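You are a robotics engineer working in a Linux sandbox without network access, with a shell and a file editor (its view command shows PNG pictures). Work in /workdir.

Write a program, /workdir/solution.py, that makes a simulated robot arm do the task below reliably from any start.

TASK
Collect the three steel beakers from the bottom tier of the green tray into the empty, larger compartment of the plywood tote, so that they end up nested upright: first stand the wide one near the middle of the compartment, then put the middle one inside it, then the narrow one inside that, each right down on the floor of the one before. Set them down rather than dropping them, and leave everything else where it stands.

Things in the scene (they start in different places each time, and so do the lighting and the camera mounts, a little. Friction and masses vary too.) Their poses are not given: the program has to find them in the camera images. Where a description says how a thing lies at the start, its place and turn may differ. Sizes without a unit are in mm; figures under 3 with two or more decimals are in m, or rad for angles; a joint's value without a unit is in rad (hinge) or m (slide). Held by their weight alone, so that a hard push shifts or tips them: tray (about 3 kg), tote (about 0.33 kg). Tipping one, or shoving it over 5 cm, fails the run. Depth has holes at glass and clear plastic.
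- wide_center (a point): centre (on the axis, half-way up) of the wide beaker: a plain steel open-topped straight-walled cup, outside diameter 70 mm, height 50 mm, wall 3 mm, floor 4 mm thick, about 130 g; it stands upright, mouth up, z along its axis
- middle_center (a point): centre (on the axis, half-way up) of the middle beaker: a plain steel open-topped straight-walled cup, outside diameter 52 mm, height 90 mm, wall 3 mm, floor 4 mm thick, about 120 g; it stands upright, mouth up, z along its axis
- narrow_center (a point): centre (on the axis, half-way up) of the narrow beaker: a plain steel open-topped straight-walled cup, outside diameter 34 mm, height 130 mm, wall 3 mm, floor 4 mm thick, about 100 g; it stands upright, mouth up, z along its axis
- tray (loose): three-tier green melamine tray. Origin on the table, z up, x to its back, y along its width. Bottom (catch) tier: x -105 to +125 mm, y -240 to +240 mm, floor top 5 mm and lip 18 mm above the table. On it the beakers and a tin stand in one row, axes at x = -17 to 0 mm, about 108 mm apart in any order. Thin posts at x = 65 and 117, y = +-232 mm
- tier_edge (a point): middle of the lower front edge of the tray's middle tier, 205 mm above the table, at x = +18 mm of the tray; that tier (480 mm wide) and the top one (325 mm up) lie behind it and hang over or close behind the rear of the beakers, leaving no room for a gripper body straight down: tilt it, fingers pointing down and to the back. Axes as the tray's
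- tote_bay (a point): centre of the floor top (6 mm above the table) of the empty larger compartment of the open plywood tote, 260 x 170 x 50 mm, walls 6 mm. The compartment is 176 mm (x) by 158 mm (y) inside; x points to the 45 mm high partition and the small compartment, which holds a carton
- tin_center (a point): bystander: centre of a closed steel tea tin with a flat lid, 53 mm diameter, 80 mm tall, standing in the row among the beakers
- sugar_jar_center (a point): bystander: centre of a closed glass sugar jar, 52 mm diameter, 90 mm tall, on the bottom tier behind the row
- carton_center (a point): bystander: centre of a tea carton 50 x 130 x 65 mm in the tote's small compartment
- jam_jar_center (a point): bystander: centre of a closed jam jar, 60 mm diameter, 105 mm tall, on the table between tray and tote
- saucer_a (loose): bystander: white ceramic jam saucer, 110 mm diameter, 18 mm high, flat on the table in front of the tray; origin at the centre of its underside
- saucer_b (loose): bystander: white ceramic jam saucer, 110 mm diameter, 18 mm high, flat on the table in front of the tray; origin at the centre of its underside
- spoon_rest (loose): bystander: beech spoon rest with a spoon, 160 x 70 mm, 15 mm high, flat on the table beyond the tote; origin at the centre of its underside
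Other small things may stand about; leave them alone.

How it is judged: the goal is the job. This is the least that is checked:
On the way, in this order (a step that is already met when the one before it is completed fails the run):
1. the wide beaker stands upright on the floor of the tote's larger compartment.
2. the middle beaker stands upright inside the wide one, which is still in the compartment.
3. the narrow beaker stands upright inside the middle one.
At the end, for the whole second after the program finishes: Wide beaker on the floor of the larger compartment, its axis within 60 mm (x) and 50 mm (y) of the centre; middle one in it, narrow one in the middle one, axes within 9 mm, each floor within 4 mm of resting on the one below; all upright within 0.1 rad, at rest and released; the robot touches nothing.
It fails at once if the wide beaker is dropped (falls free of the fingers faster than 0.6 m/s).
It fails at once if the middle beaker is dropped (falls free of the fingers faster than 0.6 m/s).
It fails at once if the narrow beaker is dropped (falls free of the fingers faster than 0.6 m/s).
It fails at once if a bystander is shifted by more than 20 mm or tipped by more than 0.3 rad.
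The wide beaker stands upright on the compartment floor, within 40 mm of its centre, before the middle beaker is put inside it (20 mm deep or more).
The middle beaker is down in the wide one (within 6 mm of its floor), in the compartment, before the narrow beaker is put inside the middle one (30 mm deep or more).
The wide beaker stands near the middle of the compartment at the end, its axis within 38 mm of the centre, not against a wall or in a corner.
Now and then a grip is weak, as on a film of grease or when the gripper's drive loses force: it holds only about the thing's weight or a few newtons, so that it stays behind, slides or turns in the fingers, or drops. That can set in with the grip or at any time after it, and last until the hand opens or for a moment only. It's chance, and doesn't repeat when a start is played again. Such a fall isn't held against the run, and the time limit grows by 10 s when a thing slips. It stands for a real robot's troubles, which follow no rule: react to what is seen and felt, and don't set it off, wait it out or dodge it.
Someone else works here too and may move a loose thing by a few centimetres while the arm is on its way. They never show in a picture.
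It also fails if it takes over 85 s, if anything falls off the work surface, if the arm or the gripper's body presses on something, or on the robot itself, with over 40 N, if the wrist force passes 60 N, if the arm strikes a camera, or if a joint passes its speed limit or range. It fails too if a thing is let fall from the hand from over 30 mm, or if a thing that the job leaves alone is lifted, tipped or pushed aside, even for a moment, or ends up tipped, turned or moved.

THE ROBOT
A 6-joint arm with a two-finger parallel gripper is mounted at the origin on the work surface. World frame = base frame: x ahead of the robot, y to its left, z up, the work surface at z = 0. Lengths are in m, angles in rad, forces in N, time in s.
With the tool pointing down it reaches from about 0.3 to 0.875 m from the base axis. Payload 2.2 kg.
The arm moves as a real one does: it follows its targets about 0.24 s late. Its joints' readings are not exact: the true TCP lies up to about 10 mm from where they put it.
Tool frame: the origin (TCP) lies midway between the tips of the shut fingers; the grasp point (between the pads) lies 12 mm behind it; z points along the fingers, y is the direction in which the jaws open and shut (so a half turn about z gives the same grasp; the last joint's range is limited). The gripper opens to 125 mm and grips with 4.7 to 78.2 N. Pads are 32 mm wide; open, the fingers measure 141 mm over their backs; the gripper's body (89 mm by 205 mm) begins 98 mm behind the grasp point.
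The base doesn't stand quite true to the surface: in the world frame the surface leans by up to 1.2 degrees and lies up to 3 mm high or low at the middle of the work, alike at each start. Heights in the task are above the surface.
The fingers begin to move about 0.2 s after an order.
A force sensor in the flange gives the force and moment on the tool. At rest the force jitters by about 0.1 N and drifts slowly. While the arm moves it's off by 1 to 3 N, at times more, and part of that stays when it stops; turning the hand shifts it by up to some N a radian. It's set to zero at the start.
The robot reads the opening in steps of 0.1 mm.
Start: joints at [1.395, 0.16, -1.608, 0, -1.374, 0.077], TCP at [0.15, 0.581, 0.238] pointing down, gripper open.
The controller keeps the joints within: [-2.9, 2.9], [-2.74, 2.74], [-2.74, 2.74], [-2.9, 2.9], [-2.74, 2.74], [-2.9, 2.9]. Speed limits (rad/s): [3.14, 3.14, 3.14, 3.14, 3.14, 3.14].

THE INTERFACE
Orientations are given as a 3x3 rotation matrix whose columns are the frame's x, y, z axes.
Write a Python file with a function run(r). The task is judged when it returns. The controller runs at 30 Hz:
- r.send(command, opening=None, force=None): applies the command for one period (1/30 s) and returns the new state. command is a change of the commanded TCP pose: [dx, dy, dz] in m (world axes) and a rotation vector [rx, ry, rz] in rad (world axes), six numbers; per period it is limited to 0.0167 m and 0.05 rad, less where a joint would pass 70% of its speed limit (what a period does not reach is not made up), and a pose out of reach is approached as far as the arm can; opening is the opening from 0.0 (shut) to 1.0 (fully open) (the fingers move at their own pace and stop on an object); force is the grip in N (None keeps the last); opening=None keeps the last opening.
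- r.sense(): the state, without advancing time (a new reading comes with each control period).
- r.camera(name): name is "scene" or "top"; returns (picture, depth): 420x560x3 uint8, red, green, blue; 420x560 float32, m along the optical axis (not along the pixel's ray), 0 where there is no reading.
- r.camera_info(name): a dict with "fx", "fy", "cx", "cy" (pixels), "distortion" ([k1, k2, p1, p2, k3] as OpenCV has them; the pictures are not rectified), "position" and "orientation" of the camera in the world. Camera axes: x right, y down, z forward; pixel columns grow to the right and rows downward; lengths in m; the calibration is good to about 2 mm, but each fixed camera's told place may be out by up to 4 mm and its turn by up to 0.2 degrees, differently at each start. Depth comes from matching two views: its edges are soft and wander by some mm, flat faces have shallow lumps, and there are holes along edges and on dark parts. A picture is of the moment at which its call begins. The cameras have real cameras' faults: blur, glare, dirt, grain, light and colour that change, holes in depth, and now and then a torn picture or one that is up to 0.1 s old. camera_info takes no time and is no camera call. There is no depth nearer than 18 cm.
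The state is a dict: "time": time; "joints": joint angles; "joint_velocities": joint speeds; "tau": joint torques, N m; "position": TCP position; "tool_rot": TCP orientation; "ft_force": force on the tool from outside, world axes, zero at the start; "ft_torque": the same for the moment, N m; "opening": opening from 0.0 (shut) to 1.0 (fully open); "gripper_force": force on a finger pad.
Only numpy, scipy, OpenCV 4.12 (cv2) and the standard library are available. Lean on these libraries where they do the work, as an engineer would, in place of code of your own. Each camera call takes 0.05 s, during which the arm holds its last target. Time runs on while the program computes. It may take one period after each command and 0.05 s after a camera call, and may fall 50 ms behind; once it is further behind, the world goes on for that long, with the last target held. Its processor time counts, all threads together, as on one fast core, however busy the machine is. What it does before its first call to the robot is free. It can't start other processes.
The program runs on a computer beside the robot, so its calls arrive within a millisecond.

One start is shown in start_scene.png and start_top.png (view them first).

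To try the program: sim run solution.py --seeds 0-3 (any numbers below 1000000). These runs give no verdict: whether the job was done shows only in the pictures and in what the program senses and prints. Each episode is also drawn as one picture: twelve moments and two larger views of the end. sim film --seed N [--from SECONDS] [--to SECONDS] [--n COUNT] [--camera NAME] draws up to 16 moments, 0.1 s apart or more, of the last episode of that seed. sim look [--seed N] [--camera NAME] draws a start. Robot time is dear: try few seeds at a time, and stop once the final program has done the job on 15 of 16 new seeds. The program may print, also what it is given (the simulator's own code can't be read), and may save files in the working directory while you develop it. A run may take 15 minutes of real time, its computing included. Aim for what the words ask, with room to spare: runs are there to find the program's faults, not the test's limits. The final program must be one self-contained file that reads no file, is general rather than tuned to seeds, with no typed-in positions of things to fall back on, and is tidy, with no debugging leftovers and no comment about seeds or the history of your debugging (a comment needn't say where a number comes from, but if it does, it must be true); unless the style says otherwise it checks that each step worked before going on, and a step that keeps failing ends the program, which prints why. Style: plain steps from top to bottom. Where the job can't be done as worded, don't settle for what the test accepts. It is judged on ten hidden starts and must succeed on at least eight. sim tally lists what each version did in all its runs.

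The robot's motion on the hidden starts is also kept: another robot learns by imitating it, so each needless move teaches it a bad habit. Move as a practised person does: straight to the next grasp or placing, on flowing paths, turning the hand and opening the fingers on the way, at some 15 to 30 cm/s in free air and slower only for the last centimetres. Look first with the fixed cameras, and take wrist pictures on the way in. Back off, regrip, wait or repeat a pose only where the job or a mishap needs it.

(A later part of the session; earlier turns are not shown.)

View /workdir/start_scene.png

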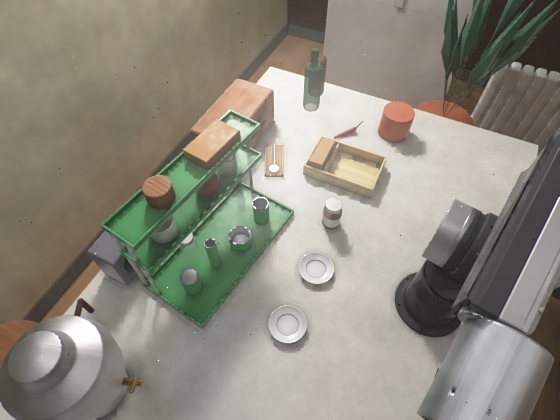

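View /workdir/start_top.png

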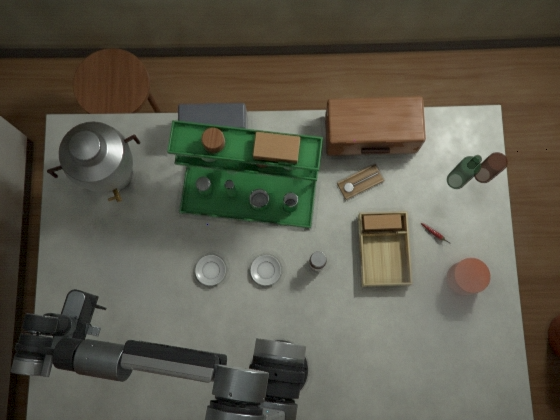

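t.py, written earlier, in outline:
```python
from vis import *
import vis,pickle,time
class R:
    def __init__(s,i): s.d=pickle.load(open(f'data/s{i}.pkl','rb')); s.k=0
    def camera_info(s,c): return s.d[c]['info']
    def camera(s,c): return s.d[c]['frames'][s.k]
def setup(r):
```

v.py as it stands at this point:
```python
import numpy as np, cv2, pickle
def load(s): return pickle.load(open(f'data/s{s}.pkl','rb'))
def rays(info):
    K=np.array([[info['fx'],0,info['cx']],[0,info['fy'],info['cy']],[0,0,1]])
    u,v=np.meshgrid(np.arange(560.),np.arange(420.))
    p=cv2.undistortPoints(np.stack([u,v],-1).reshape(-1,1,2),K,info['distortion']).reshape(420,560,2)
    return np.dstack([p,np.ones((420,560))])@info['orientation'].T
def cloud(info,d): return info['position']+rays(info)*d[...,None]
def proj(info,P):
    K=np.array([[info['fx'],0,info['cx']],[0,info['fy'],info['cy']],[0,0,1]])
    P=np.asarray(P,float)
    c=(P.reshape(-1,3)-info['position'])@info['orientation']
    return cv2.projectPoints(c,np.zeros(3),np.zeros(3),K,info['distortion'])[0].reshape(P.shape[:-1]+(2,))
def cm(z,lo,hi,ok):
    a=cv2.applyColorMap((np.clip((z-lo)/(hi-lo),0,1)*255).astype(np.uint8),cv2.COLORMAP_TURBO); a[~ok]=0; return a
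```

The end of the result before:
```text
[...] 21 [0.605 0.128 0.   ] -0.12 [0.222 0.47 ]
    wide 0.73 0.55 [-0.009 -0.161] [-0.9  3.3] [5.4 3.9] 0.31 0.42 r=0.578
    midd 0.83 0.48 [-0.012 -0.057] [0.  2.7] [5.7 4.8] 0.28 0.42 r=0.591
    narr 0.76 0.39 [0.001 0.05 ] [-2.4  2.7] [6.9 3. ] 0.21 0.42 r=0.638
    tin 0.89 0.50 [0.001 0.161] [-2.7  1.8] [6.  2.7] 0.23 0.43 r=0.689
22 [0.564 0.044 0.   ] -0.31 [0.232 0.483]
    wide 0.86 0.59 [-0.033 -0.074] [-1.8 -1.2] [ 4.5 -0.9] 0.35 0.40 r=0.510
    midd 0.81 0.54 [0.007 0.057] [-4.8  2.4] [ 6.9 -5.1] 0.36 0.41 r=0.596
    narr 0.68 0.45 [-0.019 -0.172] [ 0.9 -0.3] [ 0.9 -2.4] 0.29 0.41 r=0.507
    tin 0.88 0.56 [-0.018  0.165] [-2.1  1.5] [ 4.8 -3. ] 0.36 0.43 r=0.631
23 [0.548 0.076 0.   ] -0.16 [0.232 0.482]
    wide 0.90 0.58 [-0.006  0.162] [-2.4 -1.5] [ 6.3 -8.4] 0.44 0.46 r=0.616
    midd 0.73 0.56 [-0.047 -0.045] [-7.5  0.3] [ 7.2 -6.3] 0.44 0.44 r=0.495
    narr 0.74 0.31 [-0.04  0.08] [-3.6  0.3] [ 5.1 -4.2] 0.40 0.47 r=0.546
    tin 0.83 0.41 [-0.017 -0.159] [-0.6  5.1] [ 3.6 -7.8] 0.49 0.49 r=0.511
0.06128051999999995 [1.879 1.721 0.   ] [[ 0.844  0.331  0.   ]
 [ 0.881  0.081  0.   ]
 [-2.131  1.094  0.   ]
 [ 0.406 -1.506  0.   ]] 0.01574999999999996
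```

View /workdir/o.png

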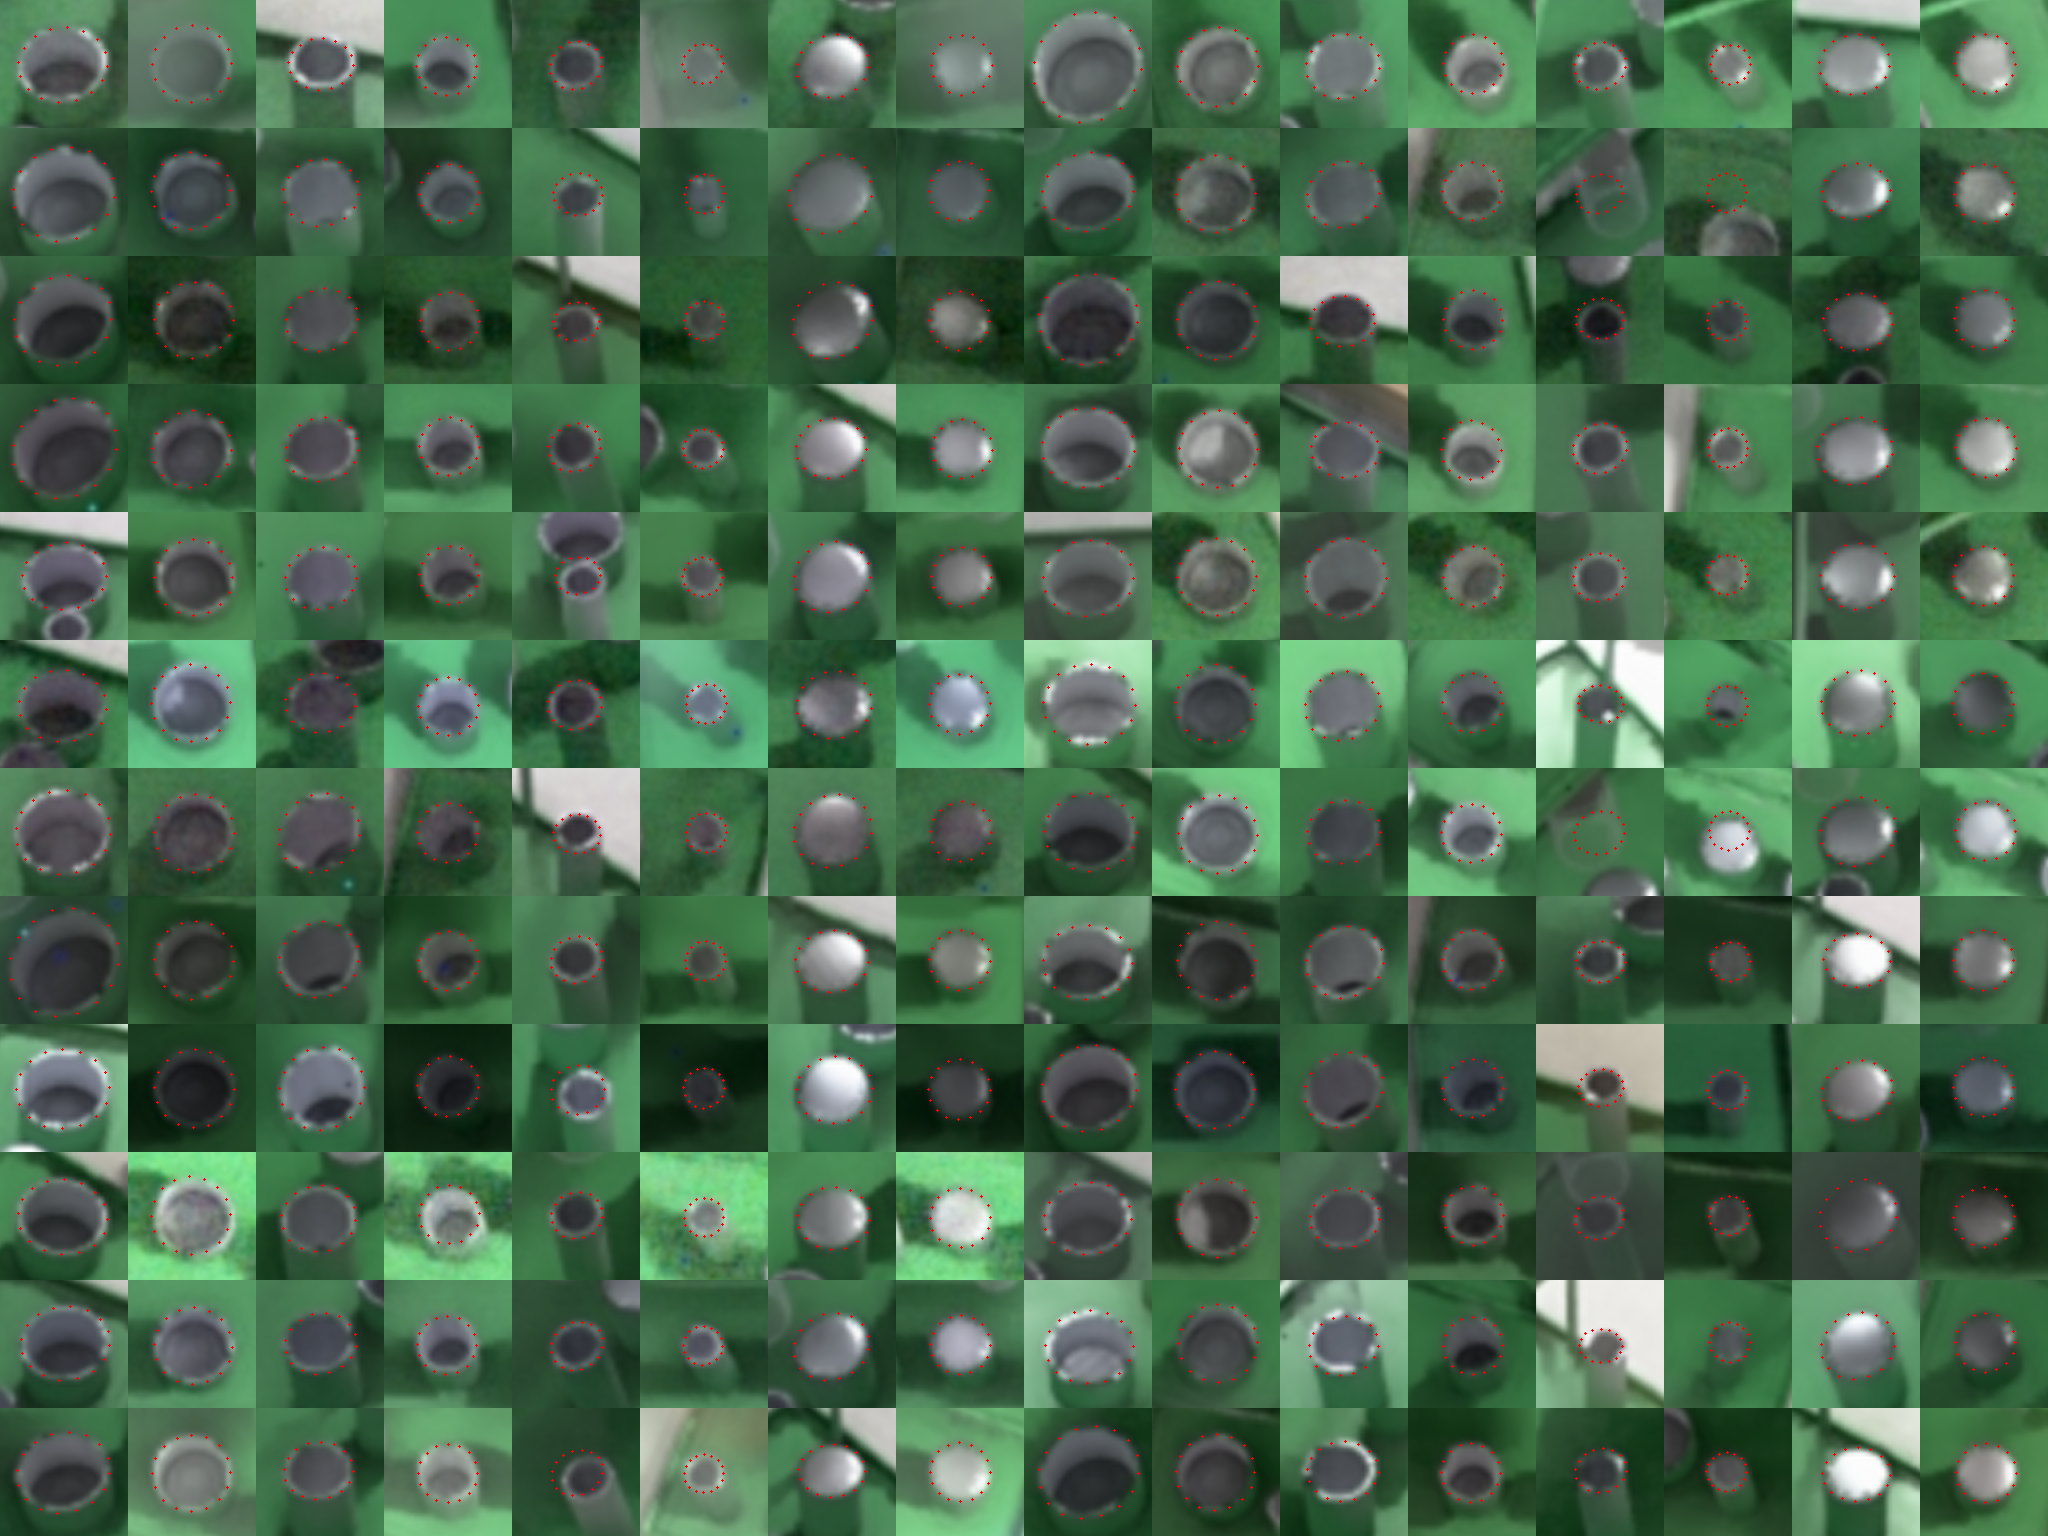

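```bash
cd /workdir; cat > c.py <<'E'
from t import *
from v import cm
ims=[];side=np.full((900,900,3),255,np.uint8)
for t in range(0,900,20):
    c=(150,)*3 if t%100==0 else (225,)*3
    side[t]=c;side[:,t]=c
for i in range(24):
    r=R(i);sc,tp,_,_=setup(r);o,yaw,size=find_tray(sc)
    sm=cv2.morphologyEx(sc.depth, cv2.MORPH_GRADIENT, np.ones((3, 3))) < 0.03
    P=sc.cloud(sc.depth>0);P=P[np.argsort(P[:,2])]
    H=np.full((170,300),-1.);a=((.85-P[:,0])/.004).astype(int);b=((.6-P[:,1])/.004).astype(int);m=(a>=0)&(a<170)&(b>=0)&(b<300)
    H[a[m],b[m]]=P[m,2];ims.append(cv2.resize(cm(H,-.02,.25,H>-1),None,fx=1.7,fy=1.7,interpolation=0))
    if i<10:
        L=(sc.cloud(sm)-o)@turn(yaw);L=L[(abs(L[:,1])<.24)&(abs(L[:,0])<.2)&(L[:,2]>0)&(L[:,2]<.44)]
        side[(899-L[:,2]*2000).astype(int),(400+L[:,0]*2000).astype(int)]=(0,0,200)
cv2.imwrite('o.png',np.vstack([np.hstack(ims[k:k+4]) for k in range(0,24,4)]))
T=[R(i).camera('top')[0][70:320,130:500,::-1] for i in range(6,24)]
T=np.vstack([np.hstack(T[k:k+3]) for k in range(0,18,3)])
cv2.imwrite('o2.png',np.hstack([T,np.vstack([side,side[:600]*0])]))
E
python3 c.py
```

View /workdir/o.png

View /workdir/o2.png

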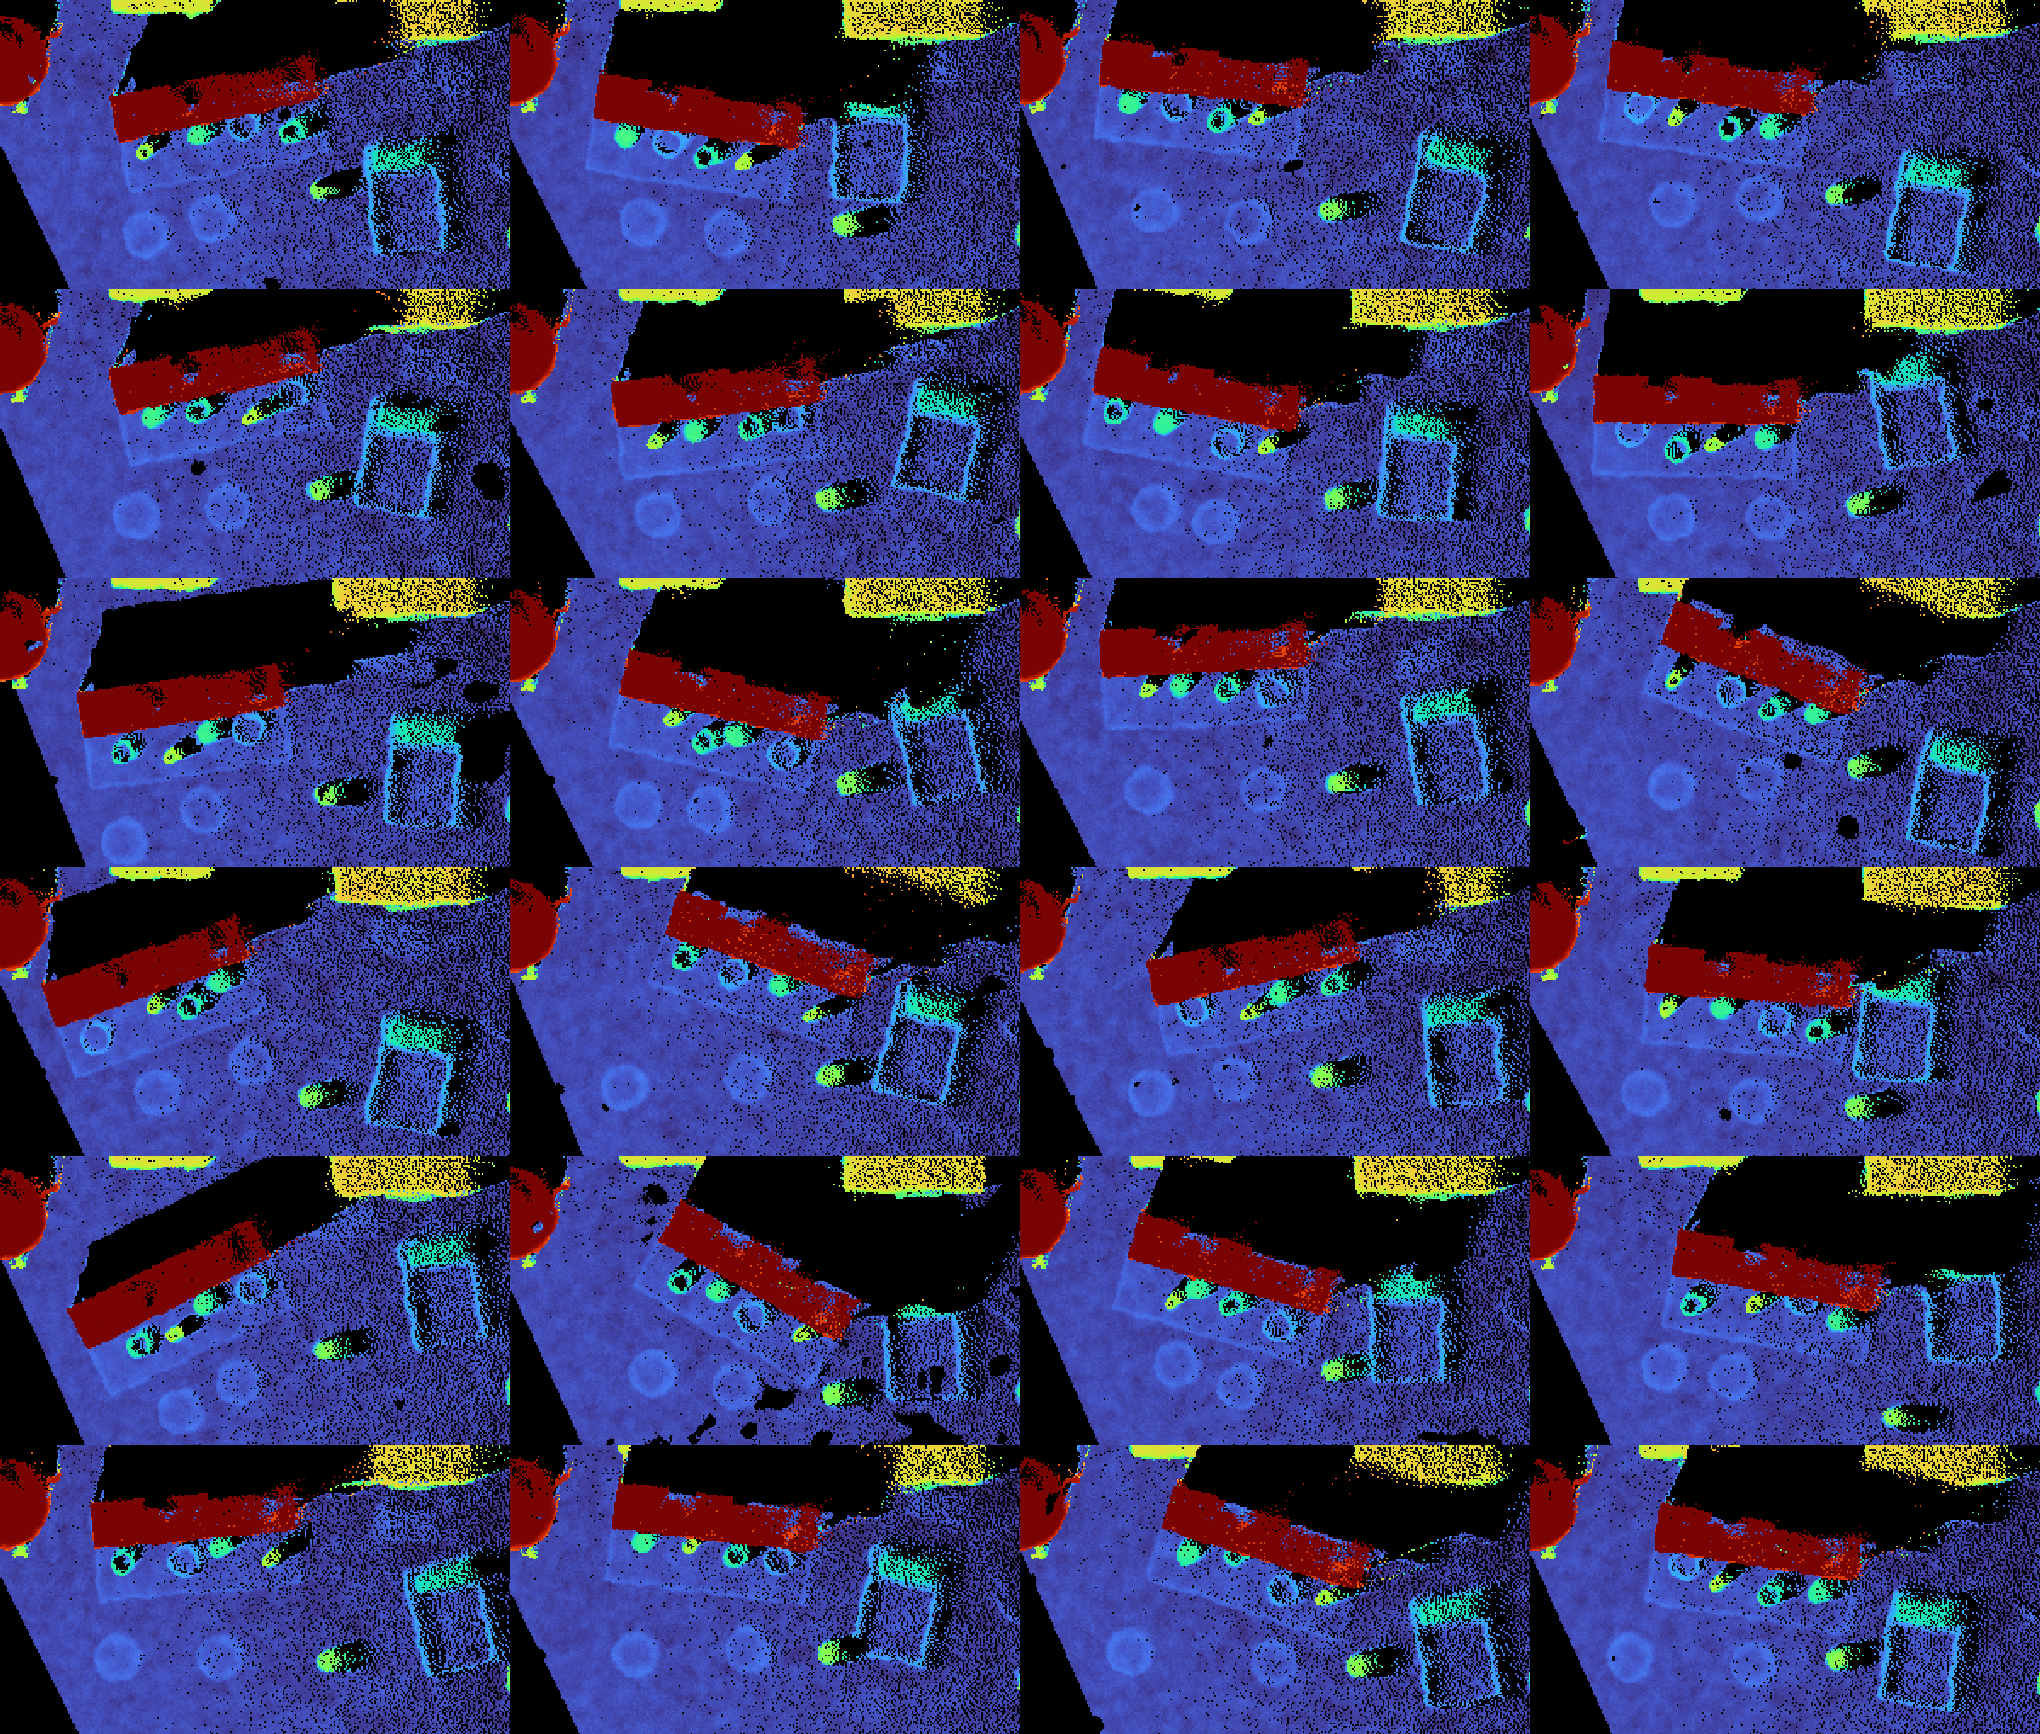

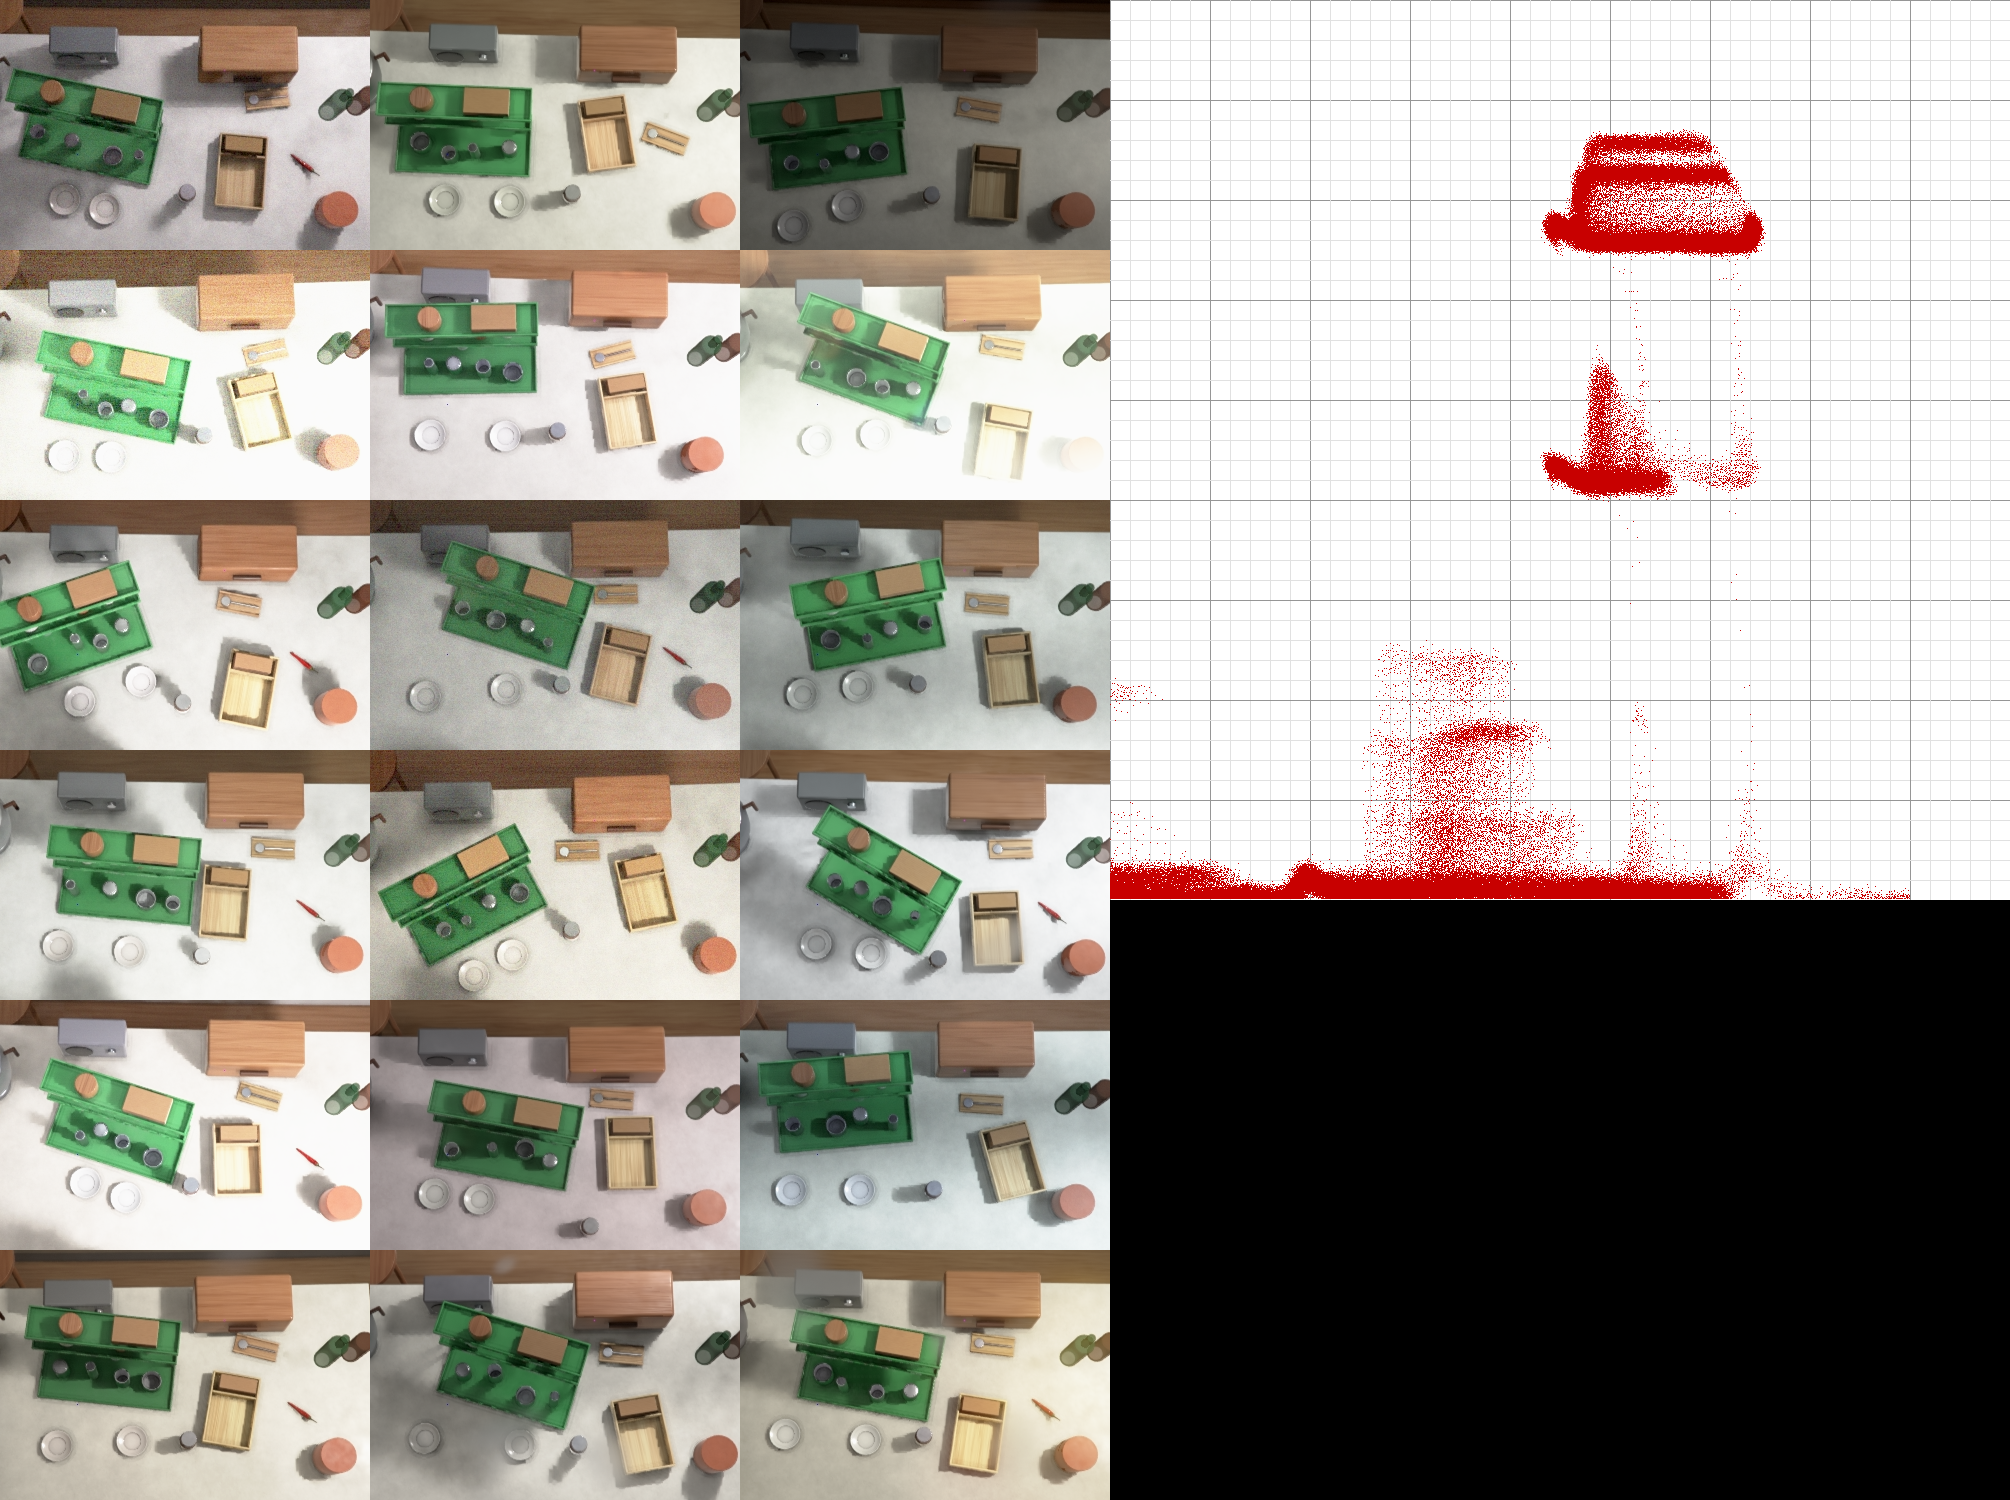

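```bash
cd /workdir; cat > c.py <<'E'
from v import *
from scipy.spatial.transform import Rotation as Ro
from scipy.optimize import least_squares
np.set_printoptions(precision=1,suppress=True,linewidth=160)
D=[pickle.load(open(f'data/p{i}.pkl','rb')) for i in range(3)]
def sdf(p,g):
    u=(-p[:,2]-.127)/.095;a=g[0]+g[1]*u;b=g[2]+g[3]*u;c=g[4]*a/.025
    qx=abs(p[:,0])-a+c;qy=abs(p[:,1])-b+c
    d=np.hypot(np.maximum(qx,0),np.maximum(qy,0))+np.minimum(np.maximum(qx,qy),0)-c
    d=np.maximum(d,-.2225-p[:,2])
    return np.where(p[:,2]<-.25,np.hypot(p[:,0],p[:,1])-g[5],d)
S=[]
for d in D:
    for i in range(1,6):
        sh=d['shots'][i];s=sh['state'];dp=sh['scene'][0][1]
        ok=(cv2.morphologyEx(dp,cv2.MORPH_GRADIENT,np.ones((3,3)))<.02)&(dp>0)
        p=(cloud(d['info']['scene'],dp)[ok]-s['position'])@s['tool_rot']
        p=p[(abs(p[:,0])<.04)&(abs(p[:,1])<.12)&(((p[:,2]<-.135)&(p[:,2]>-.235)&~((p[:,2]<-.215)&(abs(p[:,1])<.035))))]
        S.append(p[::max(1,len(p)//800)])
g0=np.array([.0235,.003,.096,.004,.022,.027])
def res(x): return np.concatenate([sdf((p-x[6+6*k:9+6*k]-[0,0,-.18])@Ro.from_rotvec(x[9+6*k:12+6*k]).as_matrix()+[0,0,-.18],x[:6]) for k,p in enumerate(S)]+[(x[2:3]+x[3:4]-.1)*30])
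o=least_squares(res,np.r_[g0,np.zeros(6*len(S))],loss='soft_l1',f_scale=.001,max_nfev=40)
print(o.x[:6]*1e3,np.std(o.fun))
X=o.x[6:].reshape(3,5,6)
for i in range(5):
    for k in range(3):
        s=D[k]['shots'][i+1]['state'];R=s['tool_rot'];print(i,k,R@X[k,i,:3]*1e3,R@X[k,i,3:]*1e3,'tool',X[k,i,3:]*1e3,s['tau'])
d=D[2];ims=[]
for i in(1,2):
    im=d['shots'][i]['scene'][0][0];u=proj(d['info']['scene'],d['shots'][i]['state']['position']).astype(int)
    ims.append(cv2.resize((255*(im[u[1]-100:u[1]+80,u[0]-20:u[0]+230,::-1]/255)**.6).astype(np.uint8),None,fx=5,fy=5,interpolation=cv2.INTER_CUBIC))
cv2.imwrite('o.png',np.vstack(ims))
E
python3 c.py
```

View /workdir/o.png

```text
[ 26.    0.9  98.4   1.6  20.  -66. ] 0.0013512173270350467
0 0 [-2.1 -0.9 -3.7] [-10.9  18.2 -20.8] tool [-20.3 -21.2   4.5] [-4.  13.2 28.8 -4.7  0.3  0.2]
0 1 [ 0.4  1.7 -8. ] [-10.3  11.3 -11. ] tool [-11.6 -14.8  -0.7] [-4.2 13.2 28.7 -4.7  0.2  0. ]
0 2 [-2.8  1.3 -8.9] [ -5.4   8.2 -12.4] tool [-12.1  -9.8   2.4] [-4.1 13.2 29.  -4.7  0.1  0.1]
1 0 [-2.7 -1.4 -2.1] [ -5.3  11.  -26.2] tool [-18.5  20.9   7.4] [ 4.  12.2 36.2 -3.5  0.2  0.1]
1 1 [ 1.1  2.1 -7.1] [  3.5   4.6 -20.4] tool [-7.2 17.  10.5] [ 4.  12.  36.1 -3.3  0.3  0.1]
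1 2 [-1.9  1.6 -7.7] [  4.9  10.6 -15.7] tool [-10.2  10.3  13.2] [ 3.9 12.1 36.1 -3.3  0.3  0.1]
2 0 [-5.4 -2.9 -2.9] [-9.5 18.9  0. ] tool [ -6.6 -18.9  -6.8] [-4.3 14.5 27.1 -4.1  0.8 -0.2]
2 1 [-1.7 -0.6 -5.8] [-6.2 13.8 -9.9] tool [-11.4 -13.8   2.5] [-4.3 14.5 27.2 -4.2  0.8 -0.2]
2 2 [-3.3 -0.7 -8.5] [ -3.5  13.3 -13.2] tool [-11.9 -13.4   6.7] [-4.1 14.6 27.  -4.1  0.8 -0.2]
3 0 [-6.6 -0.4 -5.6] [10.8 34.  -7.3] tool [  2.9 -34.3  11.9] [-4.2 21.  37.4 -0.7  3.5 -0.2]
3 1 [-3.7  4.8 -8.5] [-9.1 16.1  0.2] tool [ -6.5 -15.9  -6.8] [-4.3 20.8 37.5 -0.8  3.5 -0.1]
3 2 [ -6.2   1.8 -11.5] [15.9 33.8 -1.7] tool [ 10.5 -34.1  11.3] [-4.3 21.  37.4 -0.8  3.6 -0.2]
4 0 [-7.3  3.9 -5.1] [ 28.2 -16.9   6.1] tool [24.8 16.5 15.1] [-3.8 -9.2 33.3  1.8 -0.3 -0.1]
4 1 [-3.8  7.8 -7.2] [ 31.1  80.4 -16.8] tool [ 11.3 -81.1  31.6] [-3.7 -9.2 33.3  1.8 -0.3 -0.1]
4 2 [ -3.5   4.1 -10.7] [ 35.2  23.6 -10.8] tool [ 18.4 -24.3  31.3] [-3.8 -9.4 33.2  1.8 -0.4 -0.1]
```

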